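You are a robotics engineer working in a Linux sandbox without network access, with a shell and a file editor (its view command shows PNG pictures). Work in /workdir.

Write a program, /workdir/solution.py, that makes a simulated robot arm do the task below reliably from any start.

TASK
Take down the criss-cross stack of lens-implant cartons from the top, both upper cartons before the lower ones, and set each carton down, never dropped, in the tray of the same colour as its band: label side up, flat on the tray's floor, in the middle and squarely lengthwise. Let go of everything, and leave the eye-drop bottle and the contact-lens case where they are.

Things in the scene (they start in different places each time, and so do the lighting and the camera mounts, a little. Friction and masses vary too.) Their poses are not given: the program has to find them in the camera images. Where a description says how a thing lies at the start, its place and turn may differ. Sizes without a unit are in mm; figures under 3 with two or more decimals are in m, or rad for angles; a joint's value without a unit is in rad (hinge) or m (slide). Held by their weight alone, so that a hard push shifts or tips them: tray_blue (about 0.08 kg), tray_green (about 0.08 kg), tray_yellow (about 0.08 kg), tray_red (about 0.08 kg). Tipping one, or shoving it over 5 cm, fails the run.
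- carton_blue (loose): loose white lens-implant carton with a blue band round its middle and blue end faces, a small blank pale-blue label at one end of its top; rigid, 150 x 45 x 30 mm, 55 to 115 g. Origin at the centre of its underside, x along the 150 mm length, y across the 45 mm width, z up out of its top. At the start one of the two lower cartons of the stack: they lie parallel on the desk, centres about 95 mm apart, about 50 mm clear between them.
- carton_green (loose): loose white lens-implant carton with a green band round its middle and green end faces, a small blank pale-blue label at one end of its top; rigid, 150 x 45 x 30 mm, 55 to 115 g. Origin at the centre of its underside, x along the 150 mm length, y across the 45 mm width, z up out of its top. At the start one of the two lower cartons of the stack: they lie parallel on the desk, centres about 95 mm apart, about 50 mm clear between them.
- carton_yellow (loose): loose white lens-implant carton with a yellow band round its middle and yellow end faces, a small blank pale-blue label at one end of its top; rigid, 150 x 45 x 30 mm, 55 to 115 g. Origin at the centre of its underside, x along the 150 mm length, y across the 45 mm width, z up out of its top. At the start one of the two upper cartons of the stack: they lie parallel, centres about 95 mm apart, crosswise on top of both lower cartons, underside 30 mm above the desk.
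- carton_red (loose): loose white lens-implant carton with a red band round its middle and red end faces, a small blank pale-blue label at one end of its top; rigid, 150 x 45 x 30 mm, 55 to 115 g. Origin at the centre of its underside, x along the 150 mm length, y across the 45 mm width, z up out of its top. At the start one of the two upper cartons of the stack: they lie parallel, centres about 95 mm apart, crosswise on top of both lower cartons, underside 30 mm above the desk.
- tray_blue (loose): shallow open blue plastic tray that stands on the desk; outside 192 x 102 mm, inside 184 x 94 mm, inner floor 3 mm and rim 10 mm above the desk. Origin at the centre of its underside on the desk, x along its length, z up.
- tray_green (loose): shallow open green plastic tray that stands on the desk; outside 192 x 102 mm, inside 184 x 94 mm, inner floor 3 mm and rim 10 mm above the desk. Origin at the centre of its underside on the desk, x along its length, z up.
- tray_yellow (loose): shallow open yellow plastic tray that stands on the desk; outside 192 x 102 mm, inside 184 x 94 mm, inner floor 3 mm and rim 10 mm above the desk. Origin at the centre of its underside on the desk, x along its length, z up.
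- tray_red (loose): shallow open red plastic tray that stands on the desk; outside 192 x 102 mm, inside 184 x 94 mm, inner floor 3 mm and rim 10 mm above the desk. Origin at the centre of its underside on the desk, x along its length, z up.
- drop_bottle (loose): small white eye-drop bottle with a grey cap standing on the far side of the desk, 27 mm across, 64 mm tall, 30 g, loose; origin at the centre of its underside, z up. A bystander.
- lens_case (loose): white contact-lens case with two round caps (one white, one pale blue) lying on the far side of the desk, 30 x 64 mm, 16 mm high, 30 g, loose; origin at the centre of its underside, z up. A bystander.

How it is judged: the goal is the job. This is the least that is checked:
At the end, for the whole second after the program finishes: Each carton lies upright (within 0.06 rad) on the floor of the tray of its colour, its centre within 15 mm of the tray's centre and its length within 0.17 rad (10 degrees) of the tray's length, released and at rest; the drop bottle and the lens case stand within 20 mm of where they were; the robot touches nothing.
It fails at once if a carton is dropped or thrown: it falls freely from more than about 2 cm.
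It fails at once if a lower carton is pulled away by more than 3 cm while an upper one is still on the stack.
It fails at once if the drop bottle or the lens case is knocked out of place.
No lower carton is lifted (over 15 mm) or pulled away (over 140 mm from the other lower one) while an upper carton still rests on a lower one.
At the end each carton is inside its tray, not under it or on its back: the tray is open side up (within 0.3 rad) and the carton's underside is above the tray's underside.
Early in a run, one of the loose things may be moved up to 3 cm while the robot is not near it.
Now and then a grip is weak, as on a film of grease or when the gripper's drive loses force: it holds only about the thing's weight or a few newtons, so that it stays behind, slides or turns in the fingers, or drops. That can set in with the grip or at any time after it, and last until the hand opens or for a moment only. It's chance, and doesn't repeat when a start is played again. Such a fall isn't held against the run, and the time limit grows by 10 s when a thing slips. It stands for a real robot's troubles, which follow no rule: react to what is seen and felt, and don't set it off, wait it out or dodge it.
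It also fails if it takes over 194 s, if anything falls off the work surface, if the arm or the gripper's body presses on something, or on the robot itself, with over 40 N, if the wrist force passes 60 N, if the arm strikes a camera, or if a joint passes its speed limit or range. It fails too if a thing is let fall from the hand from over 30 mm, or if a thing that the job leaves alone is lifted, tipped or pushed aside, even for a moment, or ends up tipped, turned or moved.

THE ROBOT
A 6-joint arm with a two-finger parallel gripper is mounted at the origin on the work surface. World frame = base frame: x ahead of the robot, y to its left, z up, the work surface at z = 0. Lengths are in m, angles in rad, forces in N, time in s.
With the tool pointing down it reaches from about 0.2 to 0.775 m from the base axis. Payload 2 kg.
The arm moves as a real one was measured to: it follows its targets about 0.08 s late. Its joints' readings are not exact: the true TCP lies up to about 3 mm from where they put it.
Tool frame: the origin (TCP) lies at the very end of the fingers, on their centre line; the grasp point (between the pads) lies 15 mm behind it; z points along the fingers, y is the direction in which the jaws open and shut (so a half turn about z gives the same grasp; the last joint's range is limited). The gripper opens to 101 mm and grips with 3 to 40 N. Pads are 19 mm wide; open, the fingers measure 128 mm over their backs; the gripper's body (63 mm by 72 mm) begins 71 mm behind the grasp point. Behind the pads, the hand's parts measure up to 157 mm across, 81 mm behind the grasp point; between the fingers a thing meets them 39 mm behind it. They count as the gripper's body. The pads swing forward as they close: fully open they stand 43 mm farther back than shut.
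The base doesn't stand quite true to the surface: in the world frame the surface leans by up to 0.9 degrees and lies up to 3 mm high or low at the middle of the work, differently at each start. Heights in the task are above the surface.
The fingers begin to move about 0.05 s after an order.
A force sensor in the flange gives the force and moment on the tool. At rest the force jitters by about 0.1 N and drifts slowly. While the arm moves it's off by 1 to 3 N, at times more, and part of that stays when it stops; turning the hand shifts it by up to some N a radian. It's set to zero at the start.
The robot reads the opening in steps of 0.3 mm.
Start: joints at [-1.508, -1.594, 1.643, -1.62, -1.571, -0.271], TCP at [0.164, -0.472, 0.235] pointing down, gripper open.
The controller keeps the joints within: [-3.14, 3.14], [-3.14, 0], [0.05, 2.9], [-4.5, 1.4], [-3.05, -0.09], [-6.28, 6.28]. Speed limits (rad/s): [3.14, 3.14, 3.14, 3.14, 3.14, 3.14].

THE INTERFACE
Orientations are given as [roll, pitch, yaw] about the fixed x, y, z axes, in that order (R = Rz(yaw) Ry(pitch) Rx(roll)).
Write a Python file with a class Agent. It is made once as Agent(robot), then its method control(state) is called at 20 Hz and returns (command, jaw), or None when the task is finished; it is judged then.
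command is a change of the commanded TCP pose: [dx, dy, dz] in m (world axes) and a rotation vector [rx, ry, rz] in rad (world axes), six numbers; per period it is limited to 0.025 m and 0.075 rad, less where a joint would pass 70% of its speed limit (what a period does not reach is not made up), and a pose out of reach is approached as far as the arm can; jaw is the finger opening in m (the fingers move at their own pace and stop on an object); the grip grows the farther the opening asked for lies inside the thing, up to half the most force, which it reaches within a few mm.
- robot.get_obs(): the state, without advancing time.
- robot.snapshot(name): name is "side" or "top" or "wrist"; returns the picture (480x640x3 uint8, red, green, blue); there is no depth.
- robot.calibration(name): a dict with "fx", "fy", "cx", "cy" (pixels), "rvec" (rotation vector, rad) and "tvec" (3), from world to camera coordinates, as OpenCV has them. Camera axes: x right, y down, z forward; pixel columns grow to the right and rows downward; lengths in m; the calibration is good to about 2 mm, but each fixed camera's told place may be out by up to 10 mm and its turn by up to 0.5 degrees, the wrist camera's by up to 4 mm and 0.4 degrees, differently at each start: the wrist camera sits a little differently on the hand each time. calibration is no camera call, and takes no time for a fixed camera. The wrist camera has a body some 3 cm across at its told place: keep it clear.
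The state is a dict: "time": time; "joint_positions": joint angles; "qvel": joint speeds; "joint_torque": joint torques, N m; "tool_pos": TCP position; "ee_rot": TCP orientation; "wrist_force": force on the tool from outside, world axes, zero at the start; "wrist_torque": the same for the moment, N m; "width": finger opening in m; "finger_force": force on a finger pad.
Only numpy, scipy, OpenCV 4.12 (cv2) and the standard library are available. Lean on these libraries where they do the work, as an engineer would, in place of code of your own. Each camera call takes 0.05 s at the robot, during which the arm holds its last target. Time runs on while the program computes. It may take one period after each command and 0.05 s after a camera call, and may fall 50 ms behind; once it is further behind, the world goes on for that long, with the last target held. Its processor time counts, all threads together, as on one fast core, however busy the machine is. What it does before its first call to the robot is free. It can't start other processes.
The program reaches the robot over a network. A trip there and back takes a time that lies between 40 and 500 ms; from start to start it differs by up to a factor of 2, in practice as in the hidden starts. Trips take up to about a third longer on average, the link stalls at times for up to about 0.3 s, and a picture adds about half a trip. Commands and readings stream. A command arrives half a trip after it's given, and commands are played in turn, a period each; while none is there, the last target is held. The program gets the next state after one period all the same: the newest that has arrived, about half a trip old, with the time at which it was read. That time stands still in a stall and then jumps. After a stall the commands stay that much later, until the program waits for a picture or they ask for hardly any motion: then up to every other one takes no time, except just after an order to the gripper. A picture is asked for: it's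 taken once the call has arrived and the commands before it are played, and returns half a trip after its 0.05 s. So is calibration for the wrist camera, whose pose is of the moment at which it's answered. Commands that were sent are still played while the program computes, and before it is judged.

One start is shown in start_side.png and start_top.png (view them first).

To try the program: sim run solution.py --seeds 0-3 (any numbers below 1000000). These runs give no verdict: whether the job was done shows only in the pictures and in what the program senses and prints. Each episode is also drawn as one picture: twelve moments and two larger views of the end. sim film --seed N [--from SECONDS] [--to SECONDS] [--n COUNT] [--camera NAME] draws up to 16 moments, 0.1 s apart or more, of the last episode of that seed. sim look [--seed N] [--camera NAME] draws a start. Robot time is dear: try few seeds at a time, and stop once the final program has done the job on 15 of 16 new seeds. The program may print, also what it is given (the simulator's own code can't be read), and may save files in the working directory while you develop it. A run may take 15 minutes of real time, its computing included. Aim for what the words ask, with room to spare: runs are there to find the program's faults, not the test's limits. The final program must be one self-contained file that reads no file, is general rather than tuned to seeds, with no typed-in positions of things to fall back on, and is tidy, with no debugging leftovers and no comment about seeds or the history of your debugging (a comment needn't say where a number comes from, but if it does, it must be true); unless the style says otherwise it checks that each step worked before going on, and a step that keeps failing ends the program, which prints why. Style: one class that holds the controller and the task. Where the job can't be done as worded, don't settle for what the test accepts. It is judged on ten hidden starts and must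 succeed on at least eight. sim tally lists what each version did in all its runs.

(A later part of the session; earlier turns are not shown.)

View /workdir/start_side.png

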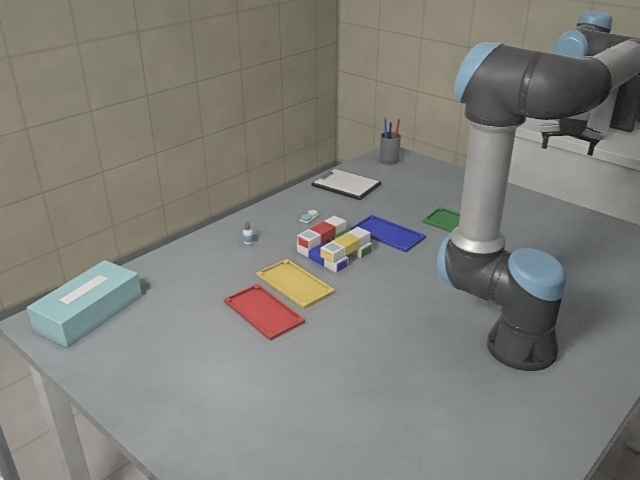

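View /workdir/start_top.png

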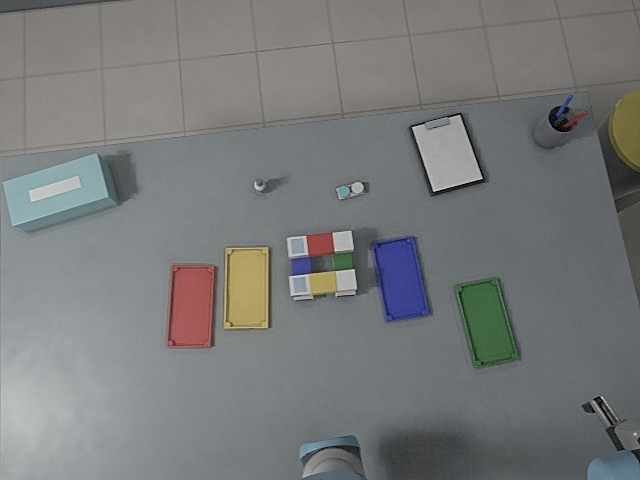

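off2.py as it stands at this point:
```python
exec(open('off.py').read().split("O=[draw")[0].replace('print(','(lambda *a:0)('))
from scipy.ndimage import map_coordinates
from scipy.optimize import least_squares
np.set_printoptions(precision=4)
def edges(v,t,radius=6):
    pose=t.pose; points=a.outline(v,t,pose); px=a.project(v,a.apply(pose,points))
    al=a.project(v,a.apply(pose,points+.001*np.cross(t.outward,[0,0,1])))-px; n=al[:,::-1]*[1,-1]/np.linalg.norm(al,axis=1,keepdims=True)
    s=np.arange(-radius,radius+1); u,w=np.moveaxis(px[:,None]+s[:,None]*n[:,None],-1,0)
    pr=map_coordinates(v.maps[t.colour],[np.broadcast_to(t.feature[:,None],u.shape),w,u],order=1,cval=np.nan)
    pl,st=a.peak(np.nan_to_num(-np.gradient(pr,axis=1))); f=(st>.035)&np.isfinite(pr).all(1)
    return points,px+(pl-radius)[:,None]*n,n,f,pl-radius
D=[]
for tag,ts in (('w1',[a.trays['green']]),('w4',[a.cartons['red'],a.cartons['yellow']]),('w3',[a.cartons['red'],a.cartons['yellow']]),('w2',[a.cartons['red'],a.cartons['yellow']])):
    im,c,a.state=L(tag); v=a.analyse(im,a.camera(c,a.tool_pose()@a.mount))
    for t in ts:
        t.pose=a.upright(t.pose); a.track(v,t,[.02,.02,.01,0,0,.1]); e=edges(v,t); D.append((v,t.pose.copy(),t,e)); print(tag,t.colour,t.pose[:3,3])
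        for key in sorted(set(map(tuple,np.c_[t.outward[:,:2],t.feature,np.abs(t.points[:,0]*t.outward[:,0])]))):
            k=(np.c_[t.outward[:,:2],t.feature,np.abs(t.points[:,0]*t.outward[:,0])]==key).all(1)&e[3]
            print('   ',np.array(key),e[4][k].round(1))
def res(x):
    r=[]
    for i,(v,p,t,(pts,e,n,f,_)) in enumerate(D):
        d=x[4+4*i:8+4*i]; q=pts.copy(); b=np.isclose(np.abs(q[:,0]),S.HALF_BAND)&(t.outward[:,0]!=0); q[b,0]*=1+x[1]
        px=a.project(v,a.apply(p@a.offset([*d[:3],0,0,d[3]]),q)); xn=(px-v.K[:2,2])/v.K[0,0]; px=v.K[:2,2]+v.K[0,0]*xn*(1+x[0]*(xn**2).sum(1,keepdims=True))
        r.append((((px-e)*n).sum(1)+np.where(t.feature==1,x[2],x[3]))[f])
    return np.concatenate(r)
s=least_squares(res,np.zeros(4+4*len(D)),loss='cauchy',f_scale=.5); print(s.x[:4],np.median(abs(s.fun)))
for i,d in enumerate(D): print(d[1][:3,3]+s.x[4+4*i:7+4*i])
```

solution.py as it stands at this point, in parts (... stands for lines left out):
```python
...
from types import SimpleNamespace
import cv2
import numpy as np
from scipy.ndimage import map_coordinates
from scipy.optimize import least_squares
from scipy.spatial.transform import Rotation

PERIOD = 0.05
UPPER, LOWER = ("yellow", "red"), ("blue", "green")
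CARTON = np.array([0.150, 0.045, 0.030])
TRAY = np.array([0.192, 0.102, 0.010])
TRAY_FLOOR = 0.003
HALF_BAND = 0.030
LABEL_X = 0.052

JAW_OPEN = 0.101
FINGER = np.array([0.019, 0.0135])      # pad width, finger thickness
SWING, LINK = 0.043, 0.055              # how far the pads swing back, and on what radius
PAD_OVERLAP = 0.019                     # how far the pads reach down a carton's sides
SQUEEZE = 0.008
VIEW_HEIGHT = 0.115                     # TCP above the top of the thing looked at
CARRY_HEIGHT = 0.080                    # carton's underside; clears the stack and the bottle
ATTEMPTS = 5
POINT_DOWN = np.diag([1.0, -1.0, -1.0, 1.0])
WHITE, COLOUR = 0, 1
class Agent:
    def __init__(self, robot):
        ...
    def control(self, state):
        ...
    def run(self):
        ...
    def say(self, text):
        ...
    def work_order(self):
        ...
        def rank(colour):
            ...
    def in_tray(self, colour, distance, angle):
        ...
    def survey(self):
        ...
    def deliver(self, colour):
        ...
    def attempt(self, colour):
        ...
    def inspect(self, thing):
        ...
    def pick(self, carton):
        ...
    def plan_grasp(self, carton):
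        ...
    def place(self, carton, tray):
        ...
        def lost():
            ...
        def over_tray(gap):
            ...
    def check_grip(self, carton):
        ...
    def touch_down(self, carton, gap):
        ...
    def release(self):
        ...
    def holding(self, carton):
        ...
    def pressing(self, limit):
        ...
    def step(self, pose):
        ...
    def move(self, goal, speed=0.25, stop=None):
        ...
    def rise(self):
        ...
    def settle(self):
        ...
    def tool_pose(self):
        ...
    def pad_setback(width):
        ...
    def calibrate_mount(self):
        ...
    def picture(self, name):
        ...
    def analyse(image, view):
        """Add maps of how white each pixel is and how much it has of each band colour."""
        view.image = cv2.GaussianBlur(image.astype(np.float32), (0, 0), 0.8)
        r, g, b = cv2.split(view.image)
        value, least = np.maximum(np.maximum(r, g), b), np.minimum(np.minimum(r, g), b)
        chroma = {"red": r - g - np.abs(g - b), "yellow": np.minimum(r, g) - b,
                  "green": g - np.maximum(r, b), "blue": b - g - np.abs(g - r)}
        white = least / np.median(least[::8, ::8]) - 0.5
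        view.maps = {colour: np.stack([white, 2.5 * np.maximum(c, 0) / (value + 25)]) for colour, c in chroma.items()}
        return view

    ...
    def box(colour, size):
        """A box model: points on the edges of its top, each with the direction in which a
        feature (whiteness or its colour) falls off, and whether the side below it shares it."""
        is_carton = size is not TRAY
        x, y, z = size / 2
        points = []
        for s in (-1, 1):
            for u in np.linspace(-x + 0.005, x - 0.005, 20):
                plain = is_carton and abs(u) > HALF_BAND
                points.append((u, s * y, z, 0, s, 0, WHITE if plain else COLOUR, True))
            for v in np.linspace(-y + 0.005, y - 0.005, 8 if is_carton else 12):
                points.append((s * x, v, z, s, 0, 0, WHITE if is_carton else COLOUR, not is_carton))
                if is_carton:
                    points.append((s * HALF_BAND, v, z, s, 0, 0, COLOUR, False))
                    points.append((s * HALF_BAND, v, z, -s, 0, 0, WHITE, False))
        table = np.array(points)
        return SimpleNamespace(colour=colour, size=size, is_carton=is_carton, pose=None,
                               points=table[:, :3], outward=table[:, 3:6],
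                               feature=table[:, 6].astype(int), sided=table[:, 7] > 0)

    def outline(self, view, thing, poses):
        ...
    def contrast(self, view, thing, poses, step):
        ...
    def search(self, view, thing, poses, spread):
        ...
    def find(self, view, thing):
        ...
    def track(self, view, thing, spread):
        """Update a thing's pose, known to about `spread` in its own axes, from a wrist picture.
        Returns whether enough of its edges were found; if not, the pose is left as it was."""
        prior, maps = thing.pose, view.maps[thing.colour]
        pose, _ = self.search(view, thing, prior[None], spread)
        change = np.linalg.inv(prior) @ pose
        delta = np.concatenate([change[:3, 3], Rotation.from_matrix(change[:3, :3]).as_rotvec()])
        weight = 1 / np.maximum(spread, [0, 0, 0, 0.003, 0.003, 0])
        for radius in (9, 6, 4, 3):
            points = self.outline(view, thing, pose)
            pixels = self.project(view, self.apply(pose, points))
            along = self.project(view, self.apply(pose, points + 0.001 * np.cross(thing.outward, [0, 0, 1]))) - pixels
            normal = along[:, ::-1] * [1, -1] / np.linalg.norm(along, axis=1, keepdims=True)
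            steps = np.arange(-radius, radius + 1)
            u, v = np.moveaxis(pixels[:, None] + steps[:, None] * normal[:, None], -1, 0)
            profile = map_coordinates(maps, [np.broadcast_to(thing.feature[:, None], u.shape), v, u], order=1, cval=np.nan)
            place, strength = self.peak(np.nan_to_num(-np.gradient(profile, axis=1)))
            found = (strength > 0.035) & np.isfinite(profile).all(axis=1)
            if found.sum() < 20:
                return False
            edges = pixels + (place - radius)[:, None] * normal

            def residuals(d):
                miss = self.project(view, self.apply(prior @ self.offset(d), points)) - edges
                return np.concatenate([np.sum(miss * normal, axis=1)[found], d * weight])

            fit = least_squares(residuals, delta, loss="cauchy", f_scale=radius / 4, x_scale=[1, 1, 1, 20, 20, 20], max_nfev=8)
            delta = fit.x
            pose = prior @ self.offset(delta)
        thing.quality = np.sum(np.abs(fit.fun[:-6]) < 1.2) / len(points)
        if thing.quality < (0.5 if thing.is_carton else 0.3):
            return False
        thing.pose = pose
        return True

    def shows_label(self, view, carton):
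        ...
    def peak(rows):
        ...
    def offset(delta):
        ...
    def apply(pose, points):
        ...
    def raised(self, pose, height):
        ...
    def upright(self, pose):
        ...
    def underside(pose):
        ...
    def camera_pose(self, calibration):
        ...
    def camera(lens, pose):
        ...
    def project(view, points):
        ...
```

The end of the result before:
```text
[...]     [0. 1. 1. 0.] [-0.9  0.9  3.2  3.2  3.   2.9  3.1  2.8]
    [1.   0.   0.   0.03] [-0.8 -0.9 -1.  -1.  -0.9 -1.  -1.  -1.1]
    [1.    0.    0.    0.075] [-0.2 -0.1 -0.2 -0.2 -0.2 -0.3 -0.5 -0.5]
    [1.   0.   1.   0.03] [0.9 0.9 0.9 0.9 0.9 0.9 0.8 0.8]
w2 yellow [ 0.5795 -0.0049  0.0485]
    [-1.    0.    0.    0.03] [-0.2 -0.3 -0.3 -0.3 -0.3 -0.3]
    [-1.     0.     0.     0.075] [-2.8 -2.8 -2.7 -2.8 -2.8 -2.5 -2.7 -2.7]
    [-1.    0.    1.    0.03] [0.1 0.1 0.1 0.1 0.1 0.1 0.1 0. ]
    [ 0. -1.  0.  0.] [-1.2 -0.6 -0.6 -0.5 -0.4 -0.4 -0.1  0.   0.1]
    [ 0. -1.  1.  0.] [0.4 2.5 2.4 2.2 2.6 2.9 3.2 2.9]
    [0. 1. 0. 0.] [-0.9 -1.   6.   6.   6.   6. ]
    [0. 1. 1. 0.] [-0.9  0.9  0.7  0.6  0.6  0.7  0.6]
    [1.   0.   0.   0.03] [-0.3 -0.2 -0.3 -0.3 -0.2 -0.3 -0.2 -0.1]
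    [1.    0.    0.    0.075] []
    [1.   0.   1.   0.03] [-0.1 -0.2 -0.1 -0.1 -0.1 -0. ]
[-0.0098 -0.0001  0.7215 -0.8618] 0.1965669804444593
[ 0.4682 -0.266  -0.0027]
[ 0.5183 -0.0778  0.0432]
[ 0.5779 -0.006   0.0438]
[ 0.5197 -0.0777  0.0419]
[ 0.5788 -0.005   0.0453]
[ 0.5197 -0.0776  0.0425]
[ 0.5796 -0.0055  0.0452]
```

```bash
cd /workdir; cat >> off2.py <<'E'
v,p,t,e=D[0]; im=L('w1')[0]; Z=5
O=[]
for img in (im[...,::-1],cv2.cvtColor(np.clip(v.maps['green'][1]*200,0,255).astype(np.uint8),cv2.COLOR_GRAY2BGR)):
    o=cv2.resize(img[0:230,100:410],None,fx=Z,fy=Z,interpolation=cv2.INTER_CUBIC)
    for q in a.project(v,a.apply(p,e[0])): cv2.circle(o,tuple(((q-[100,0]+.5)*Z-.5).round().astype(int)),2,(255,0,255),-1)
    O.append(o)
cv2.imwrite('m.png',np.vstack(O))
E
python3 off2.py >/dev/null
```

View /workdir/m.png

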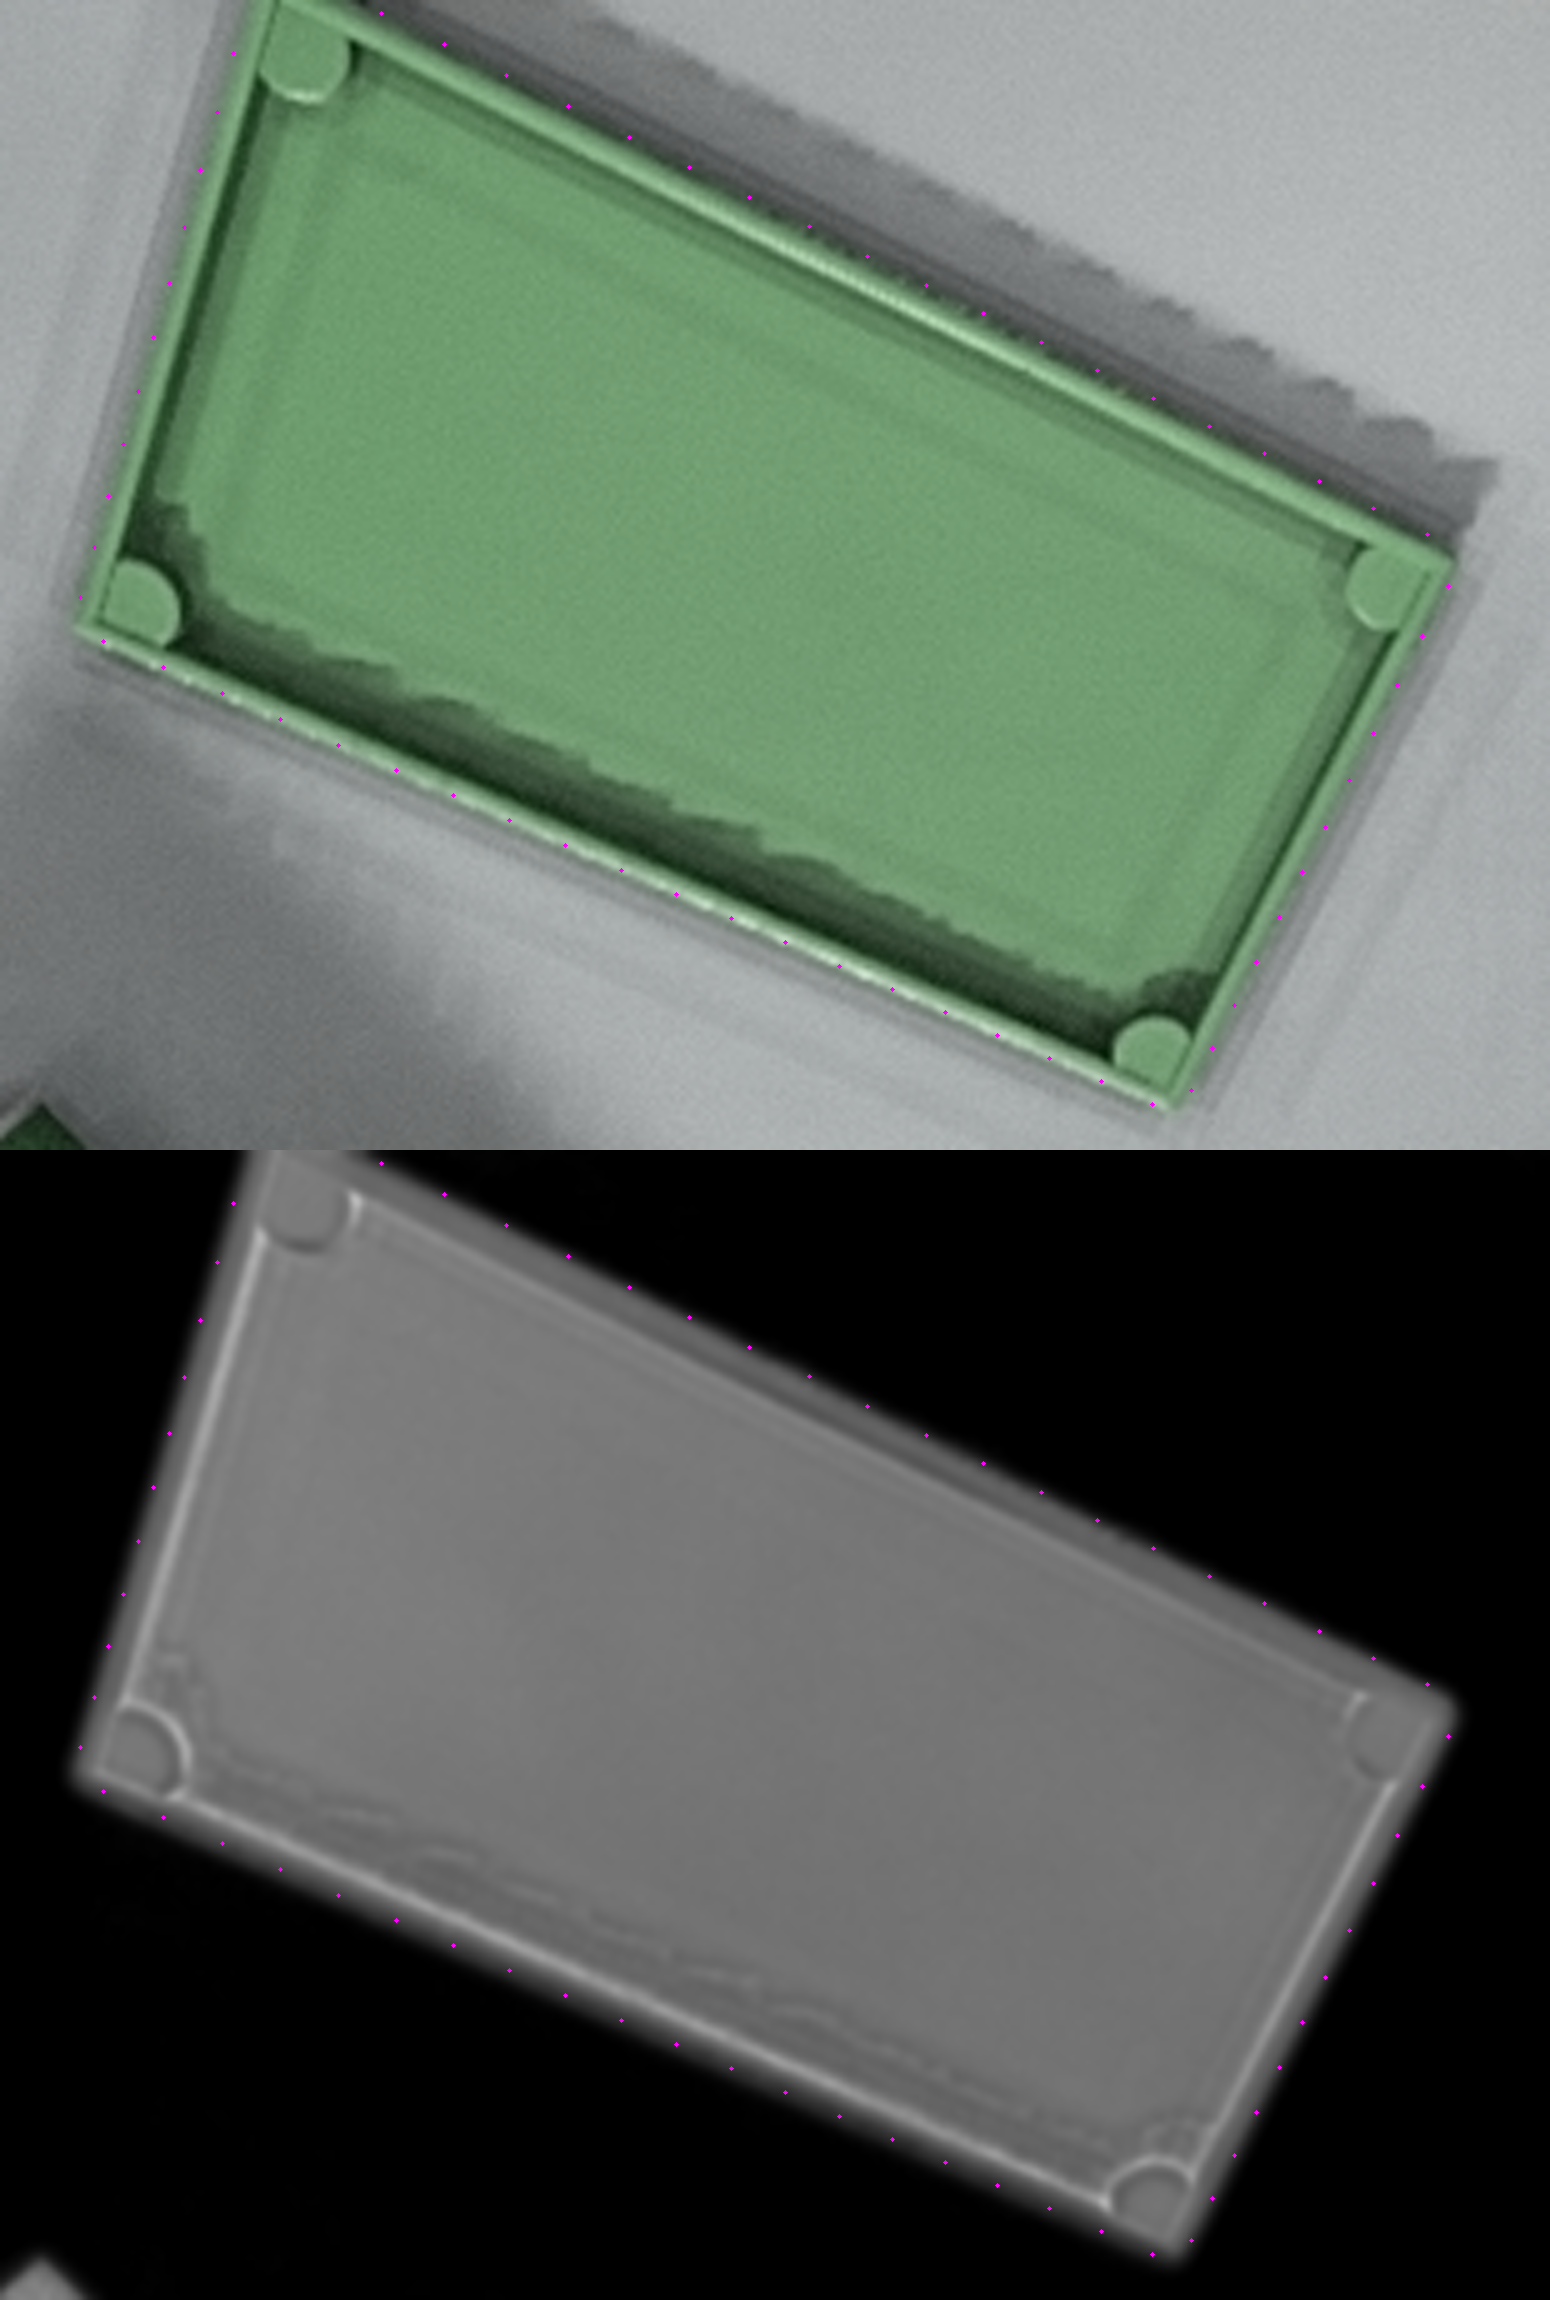

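```bash
cd /workdir; python3 - <<'E'
s=open('solution.py').read()
s=s.replace('''        white = least / np.median(least[::8, ::8]) - 0.5
        view.maps = {colour: np.stack([white, 2.5 * np.maximum(c, 0) / (value + 25)]) for colour, c in chroma.items()}
''','''        desk = np.median(least[::8, ::8])
        white = least / desk - 0.5
        view.maps = {colour: np.stack([white, 2.5 * c / (value + 25)]) for colour, c in chroma.items()}
        view.linear = {colour: np.stack([white, 2 * np.maximum(c, 0) / desk]) for colour, c in chroma.items()}
''').replace("prior, maps = thing.pose, view.maps[thing.colour]","prior, maps = thing.pose, view.linear[thing.colour]")
open('solution.py','w').write(s)
s=open('off2.py').read().split("v,p,t,e=D[0]")[0].replace("map_coordinates(v.maps","map_coordinates(v.linear")
s=s.replace("q[b,0]*=1+x[1]","q[b,0]*=1+x[1]; k=t.is_carton&(t.feature==1)&(t.outward[:,1]!=0); q[k,1]+=t.outward[k,1]*x[2]").replace("+np.where(t.feature==1,x[2],x[3])","+x[3]")
open('off2.py','w').write(s)
E
python3 off2.py | cut -c1-130
```

```text
w1 green [ 0.4681 -0.2653 -0.0029]
    [-1.     0.     1.     0.096] [0.1 0.2 0.2 0.2 0.2 0.2 0.1 0.1 0.1 0.2 0.1 0. ]
    [ 0. -1.  1.  0.] [-0.5 -0.2 -0.2 -0.3 -0.1 -0.6 -0.3 -0.  -0.  -0.1 -0.   0.  -0.1 -0.1 -0.  -0.2 -0.1 -0.2]
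    [0. 1. 1. 0.] [-1.1 -0.6 -0.4 -0.4 -0.4 -0.4 -0.4 -0.4 -0.2 -0.2 -0.1 -0.1 -0.1 -0.  -0.1  0.1  0.   0.1  0.1 -0. ]
    [1.    0.    1.    0.096] [-0.2 -0.  -0.   0.   0.1  0.1  0.3  0.2  0.4  0.4  0.4]
w4 red [ 0.5189 -0.0799  0.0394]
    [-1.    0.    0.    0.03] [-1.6 -1.6 -1.7 -1.7 -1.8 -1.8 -1.9 -2. ]
    [-1.     0.     0.     0.075] [-0.1 -0.3 -0.1 -0.1 -0.1 -0.1 -0.1 -0.2]
    [-1.    0.    1.    0.03] [0.4 0.3 0.4 0.4 0.2 0.1 0.2 0.1]
    [ 0. -1.  0.  0.] [-0.5 -0.3 -0.1 -0.2 -0.3 -0.3 -0.3 -0.3 -0.3 -0.3 -0.3 -0.3]
    [ 0. -1.  1.  0.] [0.3 0.3 0.3 0.4 0.2 0.2 0.1 0.3]
    [0. 1. 0. 0.] [-0.2 -0.3 -0.3 -0.1 -0.4 -0.2  0.1 -0.2 -0.4 -0.2 -0.4 -0.2]
    [0. 1. 1. 0.] [-1.   0.4  0.4  0.2  0.3  0.4  0.6 -0.4]
    [1.   0.   0.   0.03] [-0.4 -0.4 -0.5 -0.4 -0.3 -0.2 -0.2 -0.2]
    [1.    0.    0.    0.075] [-0.3 -0.2 -0.2 -0.2 -0.2 -0.2 -0.1 -0.1]
    [1.   0.   1.   0.03] [1.  1.1 1.1 1.  1.3 1.3 1.2 1.5]
w4 yellow [ 0.5784 -0.0062  0.041 ]
    [-1.    0.    0.    0.03] [-2.1 -2.1 -2.3 -2.2 -2.2 -2.3 -2.4 -2.4]
    [-1.     0.     0.     0.075] [ 3.5 -0.3 -0.2 -0.4 -0.5 -0.3 -0.3 -0.5]
    [-1.    0.    1.    0.03] [0.3 0.4 0.4 0.3 0.3 0.3 0.4 0.2]
    [ 0. -1.  0.  0.] [-0.3 -0.2 -0.4 -0.3 -0.1 -0.5 -0.3 -0.2 -0.2 -0.4 -0.3 -0.4]
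    [ 0. -1.  1.  0.] [0.4 0.5 0.3 0.5 1.6 1.7 1.5 1.6]
    [0. 1. 0. 0.] [ 0.   0.  -0.   0.   0.   0.1  0.7  0.1  0.   0.2  0.4]
    [0. 1. 1. 0.] [ 2.1 -0.9 -0.6 -0.3 -0.4 -0.6 -1.1 -1.4]
    [1.   0.   0.   0.03] [-0.6 -0.5 -0.4 -0.4 -0.5 -0.5 -0.5 -0.3]
    [1.    0.    0.    0.075] [-0.1 -0.2 -0.2 -0.1 -0.1 -0.2 -0.1 -0.1]
    [1.   0.   1.   0.03] [1.4 1.4 1.5 1.5 1.4 1.6 1.7 1.7]
w3 red [ 0.5195 -0.0787  0.0393]
    [-1.    0.    0.    0.03] [-1.9 -1.8 -1.7 -1.8 -1.7 -1.5 -1.5 -1.5]
    [-1.     0.     0.     0.075] [-0.7 -0.2 -0.5 -0.1 -0.3 -0.1 -0.1 -0. ]
    [-1.    0.    1.    0.03] [1.4 1.4 1.4 1.4 1.4 1.6 1.6 1.6]
    [ 0. -1.  0.  0.] [-0.7 -0.8 -0.8 -0.7 -0.6 -0.5 -0.3 -0.2 -0.3 -0.2 -0.3 -0.3]
    [ 0. -1.  1.  0.] [0.4 0.4 0.4 0.5 0.4 0.6 0.6 0.6]
    [0. 1. 0. 0.] [-0.3 -0.3 -0.4 -0.3 -0.4 -0.2 -0.3 -0.3 -0.3 -0.3 -0.2 -0.3]
    [0. 1. 1. 0.] [-1.1  0.4  0.4  0.6  0.5  0.6  0.7  0.6]
    [1.   0.   0.   0.03] [-1.3 -1.4 -1.5 -1.5 -1.5 -1.7 -1.7 -1.7]
    [1.    0.    0.    0.075] [-0.1 -0.1 -0.2 -0.2 -0.3 -0.3 -0.5 -0.4]
    [1.   0.   1.   0.03] [1.3 1.5 1.3 1.1 1.2 1.1 0.9 0.9]
w3 yellow [ 0.5802 -0.0059  0.0477]
    [-1.    0.    0.    0.03] [-0.8 -0.9 -0.9 -1.  -0.9]
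    [-1.     0.     0.     0.075] [-0.2 -0.1 -0.1 -0.2  0.   0.1 -0.   0. ]
    [-1.    0.    1.    0.03] [0.2 0.2 0.2 0.2 0.2 0.3 0.2 0.2]
    [ 0. -1.  0.  0.] [-1.1 -0.6 -0.6 -0.7 -0.8 -0.9 -2.2 -2.5]
    [ 0. -1.  1.  0.] [-0.4 -0.1 -0.3 -0.5 -0.7 -0.7  0.1  0.1]
    [0. 1. 0. 0.] [-0.  -0.1 -0.5 -0.6 -0.6 -0.7]
    [0. 1. 1. 0.] [-0.5 -0.1 -0.4 -0.5 -0.7 -0.7 -1. ]
    [1.   0.   0.   0.03] [-0.4 -0.3 -0.3 -0.3 -0.4 -0.4 -0.4 -0.4]
    [1.    0.    0.    0.075] []
    [1.   0.   1.   0.03] [0.1 0.2 0.2 0.3 0.3]
w2 red [ 0.5194 -0.0783  0.0398]
    [-1.    0.    0.    0.03] [-1.4 -1.4 -1.3 -1.3 -1.2 -1.2 -1.2 -1.2]
    [-1.     0.     0.     0.075] [-0.6 -0.4 -0.6 -0.4 -0.2 -0.3 -0.2 -0.2]
    [-1.    0.    1.    0.03] [0.7 0.8 0.8 0.9 0.9 0.9 1.  1.1]
    [ 0. -1.  0.  0.] [-0.5 -0.6 -0.6 -0.5 -0.3 -0.2 -0.2 -0.2 -0.2 -0.2 -0.2 -0.2]
    [ 0. -1.  1.  0.] [0.4 0.3 0.3 0.3 0.4 0.3 0.4 0.4]
    [0. 1. 0. 0.] [-0.3 -0.2 -0.3 -0.3 -0.2 -0.2 -0.2 -0.2 -0.1 -0.2 -0.2 -0.2]
    [0. 1. 1. 0.] [-1.1  0.   0.3  0.5  0.5  0.6  0.6  0.5]
    [1.   0.   0.   0.03] [-0.8 -0.9 -0.9 -1.  -0.9 -1.  -1.  -1.1]
    [1.    0.    0.    0.075] [-0.2 -0.2 -0.2 -0.2 -0.2 -0.3 -0.5 -0.5]
    [1.   0.   1.   0.03] [0.9 1.  0.9 0.7 0.8 0.8 0.7 0.7]
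w2 yellow [ 0.5791 -0.0052  0.0461]
    [-1.    0.    0.    0.03] [-0.8 -0.8 -0.8 -0.9 -0.9 -0.9 -0.9]
    [-1.     0.     0.     0.075] [-2.  -1.9 -1.9 -1.9 -1.9 -1.8 -1.9 -1.9]
    [-1.    0.    1.    0.03] [0.4 0.4 0.5 0.5 0.4 0.5 0.5 0.4]
    [ 0. -1.  0.  0.] [-1.4 -0.9 -0.8 -0.9 -0.8 -0.8 -0.5 -0.4 -0.3]
    [ 0. -1.  1.  0.] [-0.5 -0.1 -0.1 -0.  -0.1  0.1  0.3  1.3]
    [0. 1. 0. 0.] [-0.2 -0.3 -0.4 -0.5 -0.4 -0.5]
    [0. 1. 1. 0.] [-0.3 -0.  -0.  -0.1 -0.1 -0.1 -0.2]
    [1.   0.   0.   0.03] [-0.6 -0.6 -0.7 -0.7 -0.6 -0.7 -0.6 -0.5]
    [1.    0.    0.    0.075] []
    [1.   0.   1.   0.03] [0.1 0.  0.  0.1 0.1 0.1 0.2]
[ 0.0005  0.0238  0.0004 -0.2001] 0.13885077323459294
[ 0.468  -0.2655 -0.0022]
[ 0.5194 -0.08    0.0391]
[ 0.5786 -0.0061  0.0414]
[ 0.5194 -0.0787  0.0393]
[ 0.5797 -0.0061  0.0439]
[ 0.5194 -0.0785  0.0394]
[ 0.579  -0.0054  0.0415]
```

```bash
cd /workdir; python3 - <<'E'
s=open('solution.py').read()
s=s.replace("HALF_BAND = 0.030\n","HALF_BAND, BAND_PROUD = 0.0307, 0.0004\n")
s=s.replace('''                plain = is_carton and abs(u) > HALF_BAND
                points.append((u, s * y, z, 0, s, 0, WHITE if plain else COLOUR, True))
''','''                plain = is_carton and abs(u) > HALF_BAND
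                proud = BAND_PROUD if is_carton and not plain else 0
                points.append((u, s * (y + proud), z + proud, 0, s, 0, WHITE if plain else COLOUR, True))
''').replace("s * HALF_BAND, v, z,","s * HALF_BAND, v, z + BAND_PROUD,")
open('solution.py','w').write(s)
E
cat > dbg_tail.py <<'E'

import pickle, os
np.set_printoptions(precision=1, suppress=True, linewidth=200)
Base = Agent
class Agent(Base):
    def __init__(s, robot):
        super().__init__(robot)
        s.tag = '%d' % (abs(s.lens['top']['tvec'][0] * 1e6) % 100000); s.n = 0; s.log = []; print('tag', s.tag)
    def control(s, st):
        s.log.append([st['time'], *st['tool_pos'], s.target[2, 3], *st['wrist_force'], st['width'], st['finger_force'], s.jaw])
        r = super().control(st)
        if r is None: np.save(f'd/{s.tag}_log.npy', s.log)
        return r
    def calibrate_mount(s):
        m = s.mount.copy(); super().calibrate_mount(); print('mount', (s.mount - m)[:3, 3] * 1e3)
    def analyse(s, image, view):
        s.n += 1; np.savez(f'd/{s.tag}_{s.n:02d}.npz', image=image, K=view.K, pose=view.pose, tool=s.tool_pose())
        return Base.analyse(image, view)
    def track(s, view, t, spread):
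        p = t.pose; t.quality = 0; ok = super().track(view, t, spread)
        if VERBOSE or not ok: s.say(f"   #{s.n} {t.colour} {'carton' if t.is_carton else 'tray'} ok={ok} q={t.quality:.2f} at {t.pose[:3,3]*1e3} d={(np.linalg.inv(p)@t.pose)[:3,3]*1e3} rpy={np.degrees(Rotation.from_matrix(t.pose[:3,:3]).as_euler('xyz'))}")
        return ok
    def touch_down(s, c, gap):
        z = s.target[2, 3] - gap; i = len(s.log)
        yield from super().touch_down(c, gap)
        yield from s.settle()
        L = np.array(s.log[i:]); s.say(f"   touch at {1e3*(s.target[2,3]-z):.1f} mm, peak {L[:,7].max()-L[0,7]:.1f} N, end {L[-1,7]-L[0,7]:.1f}, {L[-1,0]-L[0,0]:.1f} s, grip {c.grip[:3,3]*1e3} ff {L[-1,9]:.1f} w {L[-1,8]*1e3:.1f}")
E
mk(){ (cat solution.py; echo "VERBOSE=$1"; cat dbg_tail.py) > dbg.py; }; mk 1; time sim run dbg.py --seeds 3
```

```text
seed 3: ran (106.17 s, 2.03 s of it while the program computed)
  peaks (forces smoothed over 0.04 s; joint_speed as a share of its limit): {'wrist_N': 12.5, 'joint_speed': 0.4}
  printed:
    tag 23959
    mount [ 0.  -0.1  3.7]
    [   5.6 s]    #2 red tray ok=True q=1.00 at [440.4 313.8  -0.8] d=[ 1.1  9.  -5.8] rpy=[ 0.  -0.8  7.5]
    [   7.9 s]    #3 red carton ok=True q=0.97 at [520.2 -77.9  39.3] d=[-6.5  5.1  9.3] rpy=[  0.7  -0.3 -33. ]
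    [   7.9 s]    #3 yellow carton ok=True q=0.97 at [579.7  -4.4  40.1] d=[ 7.5 -2.5 10.1] rpy=[ -0.    0.  145.8]
    [   7.9 s]    #3 blue carton ok=False q=0.39 at [512.7 -16.8  30. ] d=[0. 0. 0.] rpy=[ 0.   0.  52.2]
    [   7.9 s]    #3 green carton ok=False q=0.26 at [601.4 -74.2  30. ] d=[0. 0. 0.] rpy=[ 0.   0.  52.7]
    [  11.4 s]    #4 red carton ok=True q=0.73 at [520.9 -77.4  51.4] d=[0.4 0.8 0.2] rpy=[  0.7  -0.1 -33.1]
    [  14.0 s]    #5 red carton ok=True q=0.68 at [440.4 313.7  92. ] d=[ 0.  -0.2 -0.1] rpy=[ 0.  -0.   7.5]
    [  14.0 s]    #5 red tray ok=True q=0.64 at [440.7 313.7  -0.9] d=[ 0.3 -0.1 -0.1] rpy=[ 0.  -0.7  7.5]
    [  15.2 s]    #6 red carton ok=True q=0.53 at [446.5 314.8  32. ] d=[ 5.9  0.3 -0.1] rpy=[  2.9 -11.5   5.9]
    [  15.2 s]    #6 red tray ok=True q=0.58 at [440.9 313.6  -0.7] d=[ 0.2 -0.2  0.2] rpy=[ 0.  -0.8  7.5]
    [  20.6 s]    touch at -0.9 mm, peak 12.3 N, end 12.2, 4.9 s, grip [  6.3  -0.9 -10.3] ff 20.9 w 44.6
    [  23.2 s]    #7 red carton ok=True q=0.91 at [437.7 313.3  14.4] d=[-3.5  0.   3. ] rpy=[ 0.4 -1.3  7.4]
    [  23.2 s]    #7 red tray ok=True q=0.91 at [444.7 314.1  -0.5] d=[ 3.8 -0.   0.1] rpy=[ 0.  -0.8  7.5]
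    [  23.2 s] red: -6.8 mm along, 0.2 mm across, 2.0 mm up, -0.1 deg from the tray's middle
    [  23.2 s] red: in its tray
    [  27.0 s]    #8 yellow tray ok=True q=1.00 at [ 427.9 -454.    -3.9] d=[-1.6 12.3 -8.9] rpy=[ 0.  -0.1  0. ]
    [  29.6 s]    #9 yellow carton ok=True q=0.98 at [579.5  -4.7  40.7] d=[ 0.  -0.4  0.6] rpy=[  0.8  -0.2 -34.5]
    [  29.6 s]    #9 blue carton ok=True q=0.66 at [511.7 -14.2   9.8] d=[  1.4   2.4 -20.2] rpy=[ 0.  -0.  54.5]
    [  29.6 s]    #9 green carton ok=True q=0.69 at [589.1 -68.6  10.8] d=[ -3.   13.2 -19.2] rpy=[-0. -0. 54.]
    [  33.1 s]    #10 yellow carton ok=False q=0.48 at [579.4  -4.7  52.6] d=[-0.  0.  0.] rpy=[  0.8  -0.2 -34.5]
    [  35.5 s]    touch at 0.2 mm, peak 10.8 N, end 10.8, 2.4 s, grip [  0.    0.  -10.3] ff 20.5 w 44.6
    [  38.1 s]    #11 yellow carton ok=True q=0.94 at [579.8  -4.   40.6] d=[ -0.1   0.8 -12. ] rpy=[  0.8  -0.2 -34.5]
    [  38.1 s]    #11 yellow tray ok=False q=0.00 at [ 427.9 -454.    -3.9] d=[ 0. -0.  0.] rpy=[ 0.  -0.1  0. ]
    [  38.1 s] yellow: 152.1 mm along, 450.0 mm across, 30.9 mm up, -32.5 deg from the tray's middle
    [  38.1 s] yellow: it slipped as it was lifted
    [  40.6 s]    #12 yellow tray ok=True q=1.00 at [ 428.  -454.    -3.9] d=[ 0.1 -0.   0. ] rpy=[ 0.  -0.1 -0. ]
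    [  43.1 s]    #13 yellow carton ok=True q=0.97 at [579.9  -3.9  40.5] d=[ 0.   0.1 -0. ] rpy=[  1.   -0.1 -34.6]
    [  43.1 s]    #13 blue carton ok=True q=0.66 at [512.  -13.7   9.7] d=[ 0.6  0.1 -0.1] rpy=[ 0.  -0.1 54.4]
    [  43.1 s]    #13 green carton ok=True q=0.68 at [589.4 -68.1  10.9] d=[0.5 0.  0.1] rpy=[-0.  -0.1 53.9]
    [  46.6 s]    #14 yellow carton ok=False q=0.47 at [579.8  -3.9  52.4] d=[ 0. -0.  0.] rpy=[  1.   -0.1 -34.6]
    [  49.0 s]    touch at 0.2 mm, peak 11.6 N, end 11.6, 2.4 s, grip [  0.    0.  -10.3] ff 20.5 w 44.6
    [  51.6 s]    #15 yellow carton ok=True q=0.92 at [580.3  -3.2  40.6] d=[ -0.    0.8 -11.8] rpy=[  0.9  -0.3 -34.6]
    [  51.6 s]    #15 yellow tray ok=False q=0.00 at [ 428.  -454.    -3.9] d=[0. 0. 0.] rpy=[ 0.  -0.1 -0. ]
    [  51.6 s] yellow: 152.2 mm along, 450.9 mm across, 31.1 mm up, -32.5 deg from the tray's middle
    [  51.6 s] yellow: it slipped as it was lifted
    [  54.1 s]    #16 yellow tray ok=True q=1.00 at [ 428.  -454.    -3.9] d=[-0.  0. -0.] rpy=[ 0.  -0.1 -0. ]
    [  56.6 s]    #17 yellow carton ok=True q=0.92 at [580.4  -3.1  40.6] d=[ 0.   0.1 -0. ] rpy=[  1.1  -0.2 -34.6]
    [  56.6 s]    #17 blue carton ok=True q=0.65 at [512.5 -13.2   9.8] d=[ 0.6 -0.1  0. ] rpy=[ 0.  -0.1 54.2]
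    [  56.6 s]    #17 green carton ok=True q=0.69 at [589.6 -67.6  10.8] d=[ 0.5  0.1 -0.1] rpy=[-0.  -0.1 53.9]
    [  60.1 s]    #18 yellow carton ok=False q=0.48 at [580.3  -3.1  52.5] d=[ 0. -0.  0.] rpy=[  1.1  -0.2 -34.6]
    [  62.0 s]    touch at 1.7 mm, peak 12.5 N, end 12.5, 1.8 s, grip [ -0.    0.  -10.3] ff 20.3 w 44.6
    [  64.5 s]    #19 yellow carton ok=True q=0.92 at [580.7  -2.6  40.6] d=[  0.    0.7 -11.8] rpy=[  0.7  -0.3 -34.8]
    [  64.5 s]    #19 yellow tray ok=False q=0.00 at [ 428.  -454.    -3.9] d=[-0. -0.  0.] rpy=[ 0.  -0.1 -0. ]
    [  64.5 s] yellow: 152.6 mm along, 451.5 mm across, 31.1 mm up, -32.7 deg from the tray's middle
    [  64.5 s] yellow: it slipped as it was lifted
    [  67.1 s]    #20 yellow tray ok=True q=1.00 at [ 428.  -454.    -3.9] d=[ 0.  0. -0.] rpy=[ 0. -0. -0.]
    [  69.6 s]    #21 yellow carton ok=True q=0.92 at [580.8  -2.4  40.6] d=[-0.   0.1 -0.1] rpy=[  1.1  -0.2 -34.8]
    [  69.6 s]    #21 blue carton ok=True q=0.65 at [513.1 -12.7   9.9] d=[ 0.7 -0.2  0.2] rpy=[ 0.  -0.1 54. ]
    [  69.6 s]    #21 green carton ok=True q=0.70 at [589.9 -67.2  10.7] d=[ 0.5  0.1 -0.1] rpy=[-0.  -0.2 53.8]
    [  73.1 s]    #22 yellow carton ok=False q=0.48 at [580.7  -2.4  52.5] d=[ 0. -0.  0.] rpy=[  1.1  -0.2 -34.8]
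    [  75.5 s]    touch at 0.2 mm, peak 11.3 N, end 11.3, 2.3 s, grip [  0.    0.  -10.3] ff 20.5 w 44.6
    [  78.1 s]    #23 yellow carton ok=True q=0.92 at [581.2  -1.8  40.7] d=[  0.    0.8 -11.8] rpy=[  0.7  -0.3 -34.8]
    [  78.1 s]    #23 yellow tray ok=False q=0.00 at [ 428.  -454.    -3.9] d=[-0. -0.  0.] rpy=[ 0. -0. -0.]
    [  78.1 s] yellow: 153.0 mm along, 452.3 mm across, 31.6 mm up, -32.7 deg from the tray's middle
    [  78.1 s] yellow: it slipped as it was lifted
    [  80.7 s]    #24 yellow tray ok=True q=1.00 at [ 428.  -454.    -3.9] d=[ 0.  0. -0.] rpy=[ 0. -0. -0.]
    [  83.2 s]    #25 yellow carton ok=True q=0.92 at [581.3  -1.7  40.6] d=[ 0.   0.1 -0. ] rpy=[  1.1  -0.2 -34.9]
    [  83.2 s]    #25 blue carton ok=True q=0.65 at [513.3 -12.2   9.8] d=[ 0.6  0.1 -0.1] rpy=[ 0.  -0.2 54. ]
    [  83.2 s]    #25 green carton ok=True q=0.68 at [590.1 -66.7  10.6] d=[ 0.5  0.  -0.1] rpy=[-0.1 -0.2 53.7]
    [  86.9 s]    #26 yellow carton ok=True q=0.70 at [582.   -1.3  52.7] d=[0.4 0.7 0.2] rpy=[  1.1  -0.1 -35. ]
    [  89.8 s]    #27 yellow carton ok=False q=0.49 at [ 428. -454.   89.] d=[ 0.  0. -0.] rpy=[ 0.  0. -0.]
    [  89.8 s]    #27 yellow tray ok=True q=0.61 at [ 428.3 -454.2   -3.8] d=[ 0.3 -0.2  0.1] rpy=[ 0. -0. -0.]
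    [  90.5 s]    #28 yellow carton ok=True q=0.62 at [ 428.  -454.2   88.8] d=[-0.3 -0.1 -0.3] rpy=[0.1 0.6 0.1]
    [  90.5 s]    #28 yellow tray ok=True q=0.61 at [ 428.3 -454.2   -3.8] d=[0. 0. 0.] rpy=[ 0.  -0.1 -0. ]
    [  91.7 s]    #29 yellow carton ok=True q=0.50 at [ 434.9 -453.8   29.8] d=[6.6 0.3 0.7] rpy=[  3.  -12.2  -1.6]
    [  91.7 s]    #29 yellow tray ok=True q=0.58 at [ 428.6 -454.4   -3.4] d=[ 0.2 -0.3  0.3] rpy=[ 0.  -0.2 -0.1]
    [  92.8 s]    #30 yellow carton ok=True q=0.52 at [ 428.6 -454.3   29.5] d=[0.  0.1 0. ] rpy=[ 2.7 -0.  -1.7]
    [  92.8 s]    #30 yellow tray ok=True q=0.53 at [ 427.9 -454.5   -3.3] d=[-0.6 -0.1  0.2] rpy=[ 0.  -0.4 -0.1]
    [  99.6 s]    touch at -0.7 mm, peak 13.5 N, end 13.5, 6.4 s, grip [  6.8  -1.  -10.9] ff 21.0 w 44.6
    [ 104.7 s]    #31 yellow carton ok=True q=0.89 at [ 423.5 -454.4   10.3] d=[-4.5  0.6  1.3] rpy=[ 0.5 -0.6 -0.2]
    [ 104.7 s]    #31 yellow tray ok=True q=0.91 at [ 433.5 -454.8   -3.4] d=[ 5.6 -0.2 -0.2] rpy=[ 0.  -0.4 -0.1]
    [ 104.7 s] yellow: -9.9 mm along, 0.4 mm across, 0.8 mm up, -0.2 deg from the tray's middle
    [ 104.7 s] yellow: not squarely in its tray
    [ 104.7 s] stopped: the yellow carton is not in its tray after 5 attempts
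seed 3 drawn, picture: /workdir/pics/film_2_3.png
1 run

real	1m18.956s
user	0m0.009s
sys	0m0.022s
```

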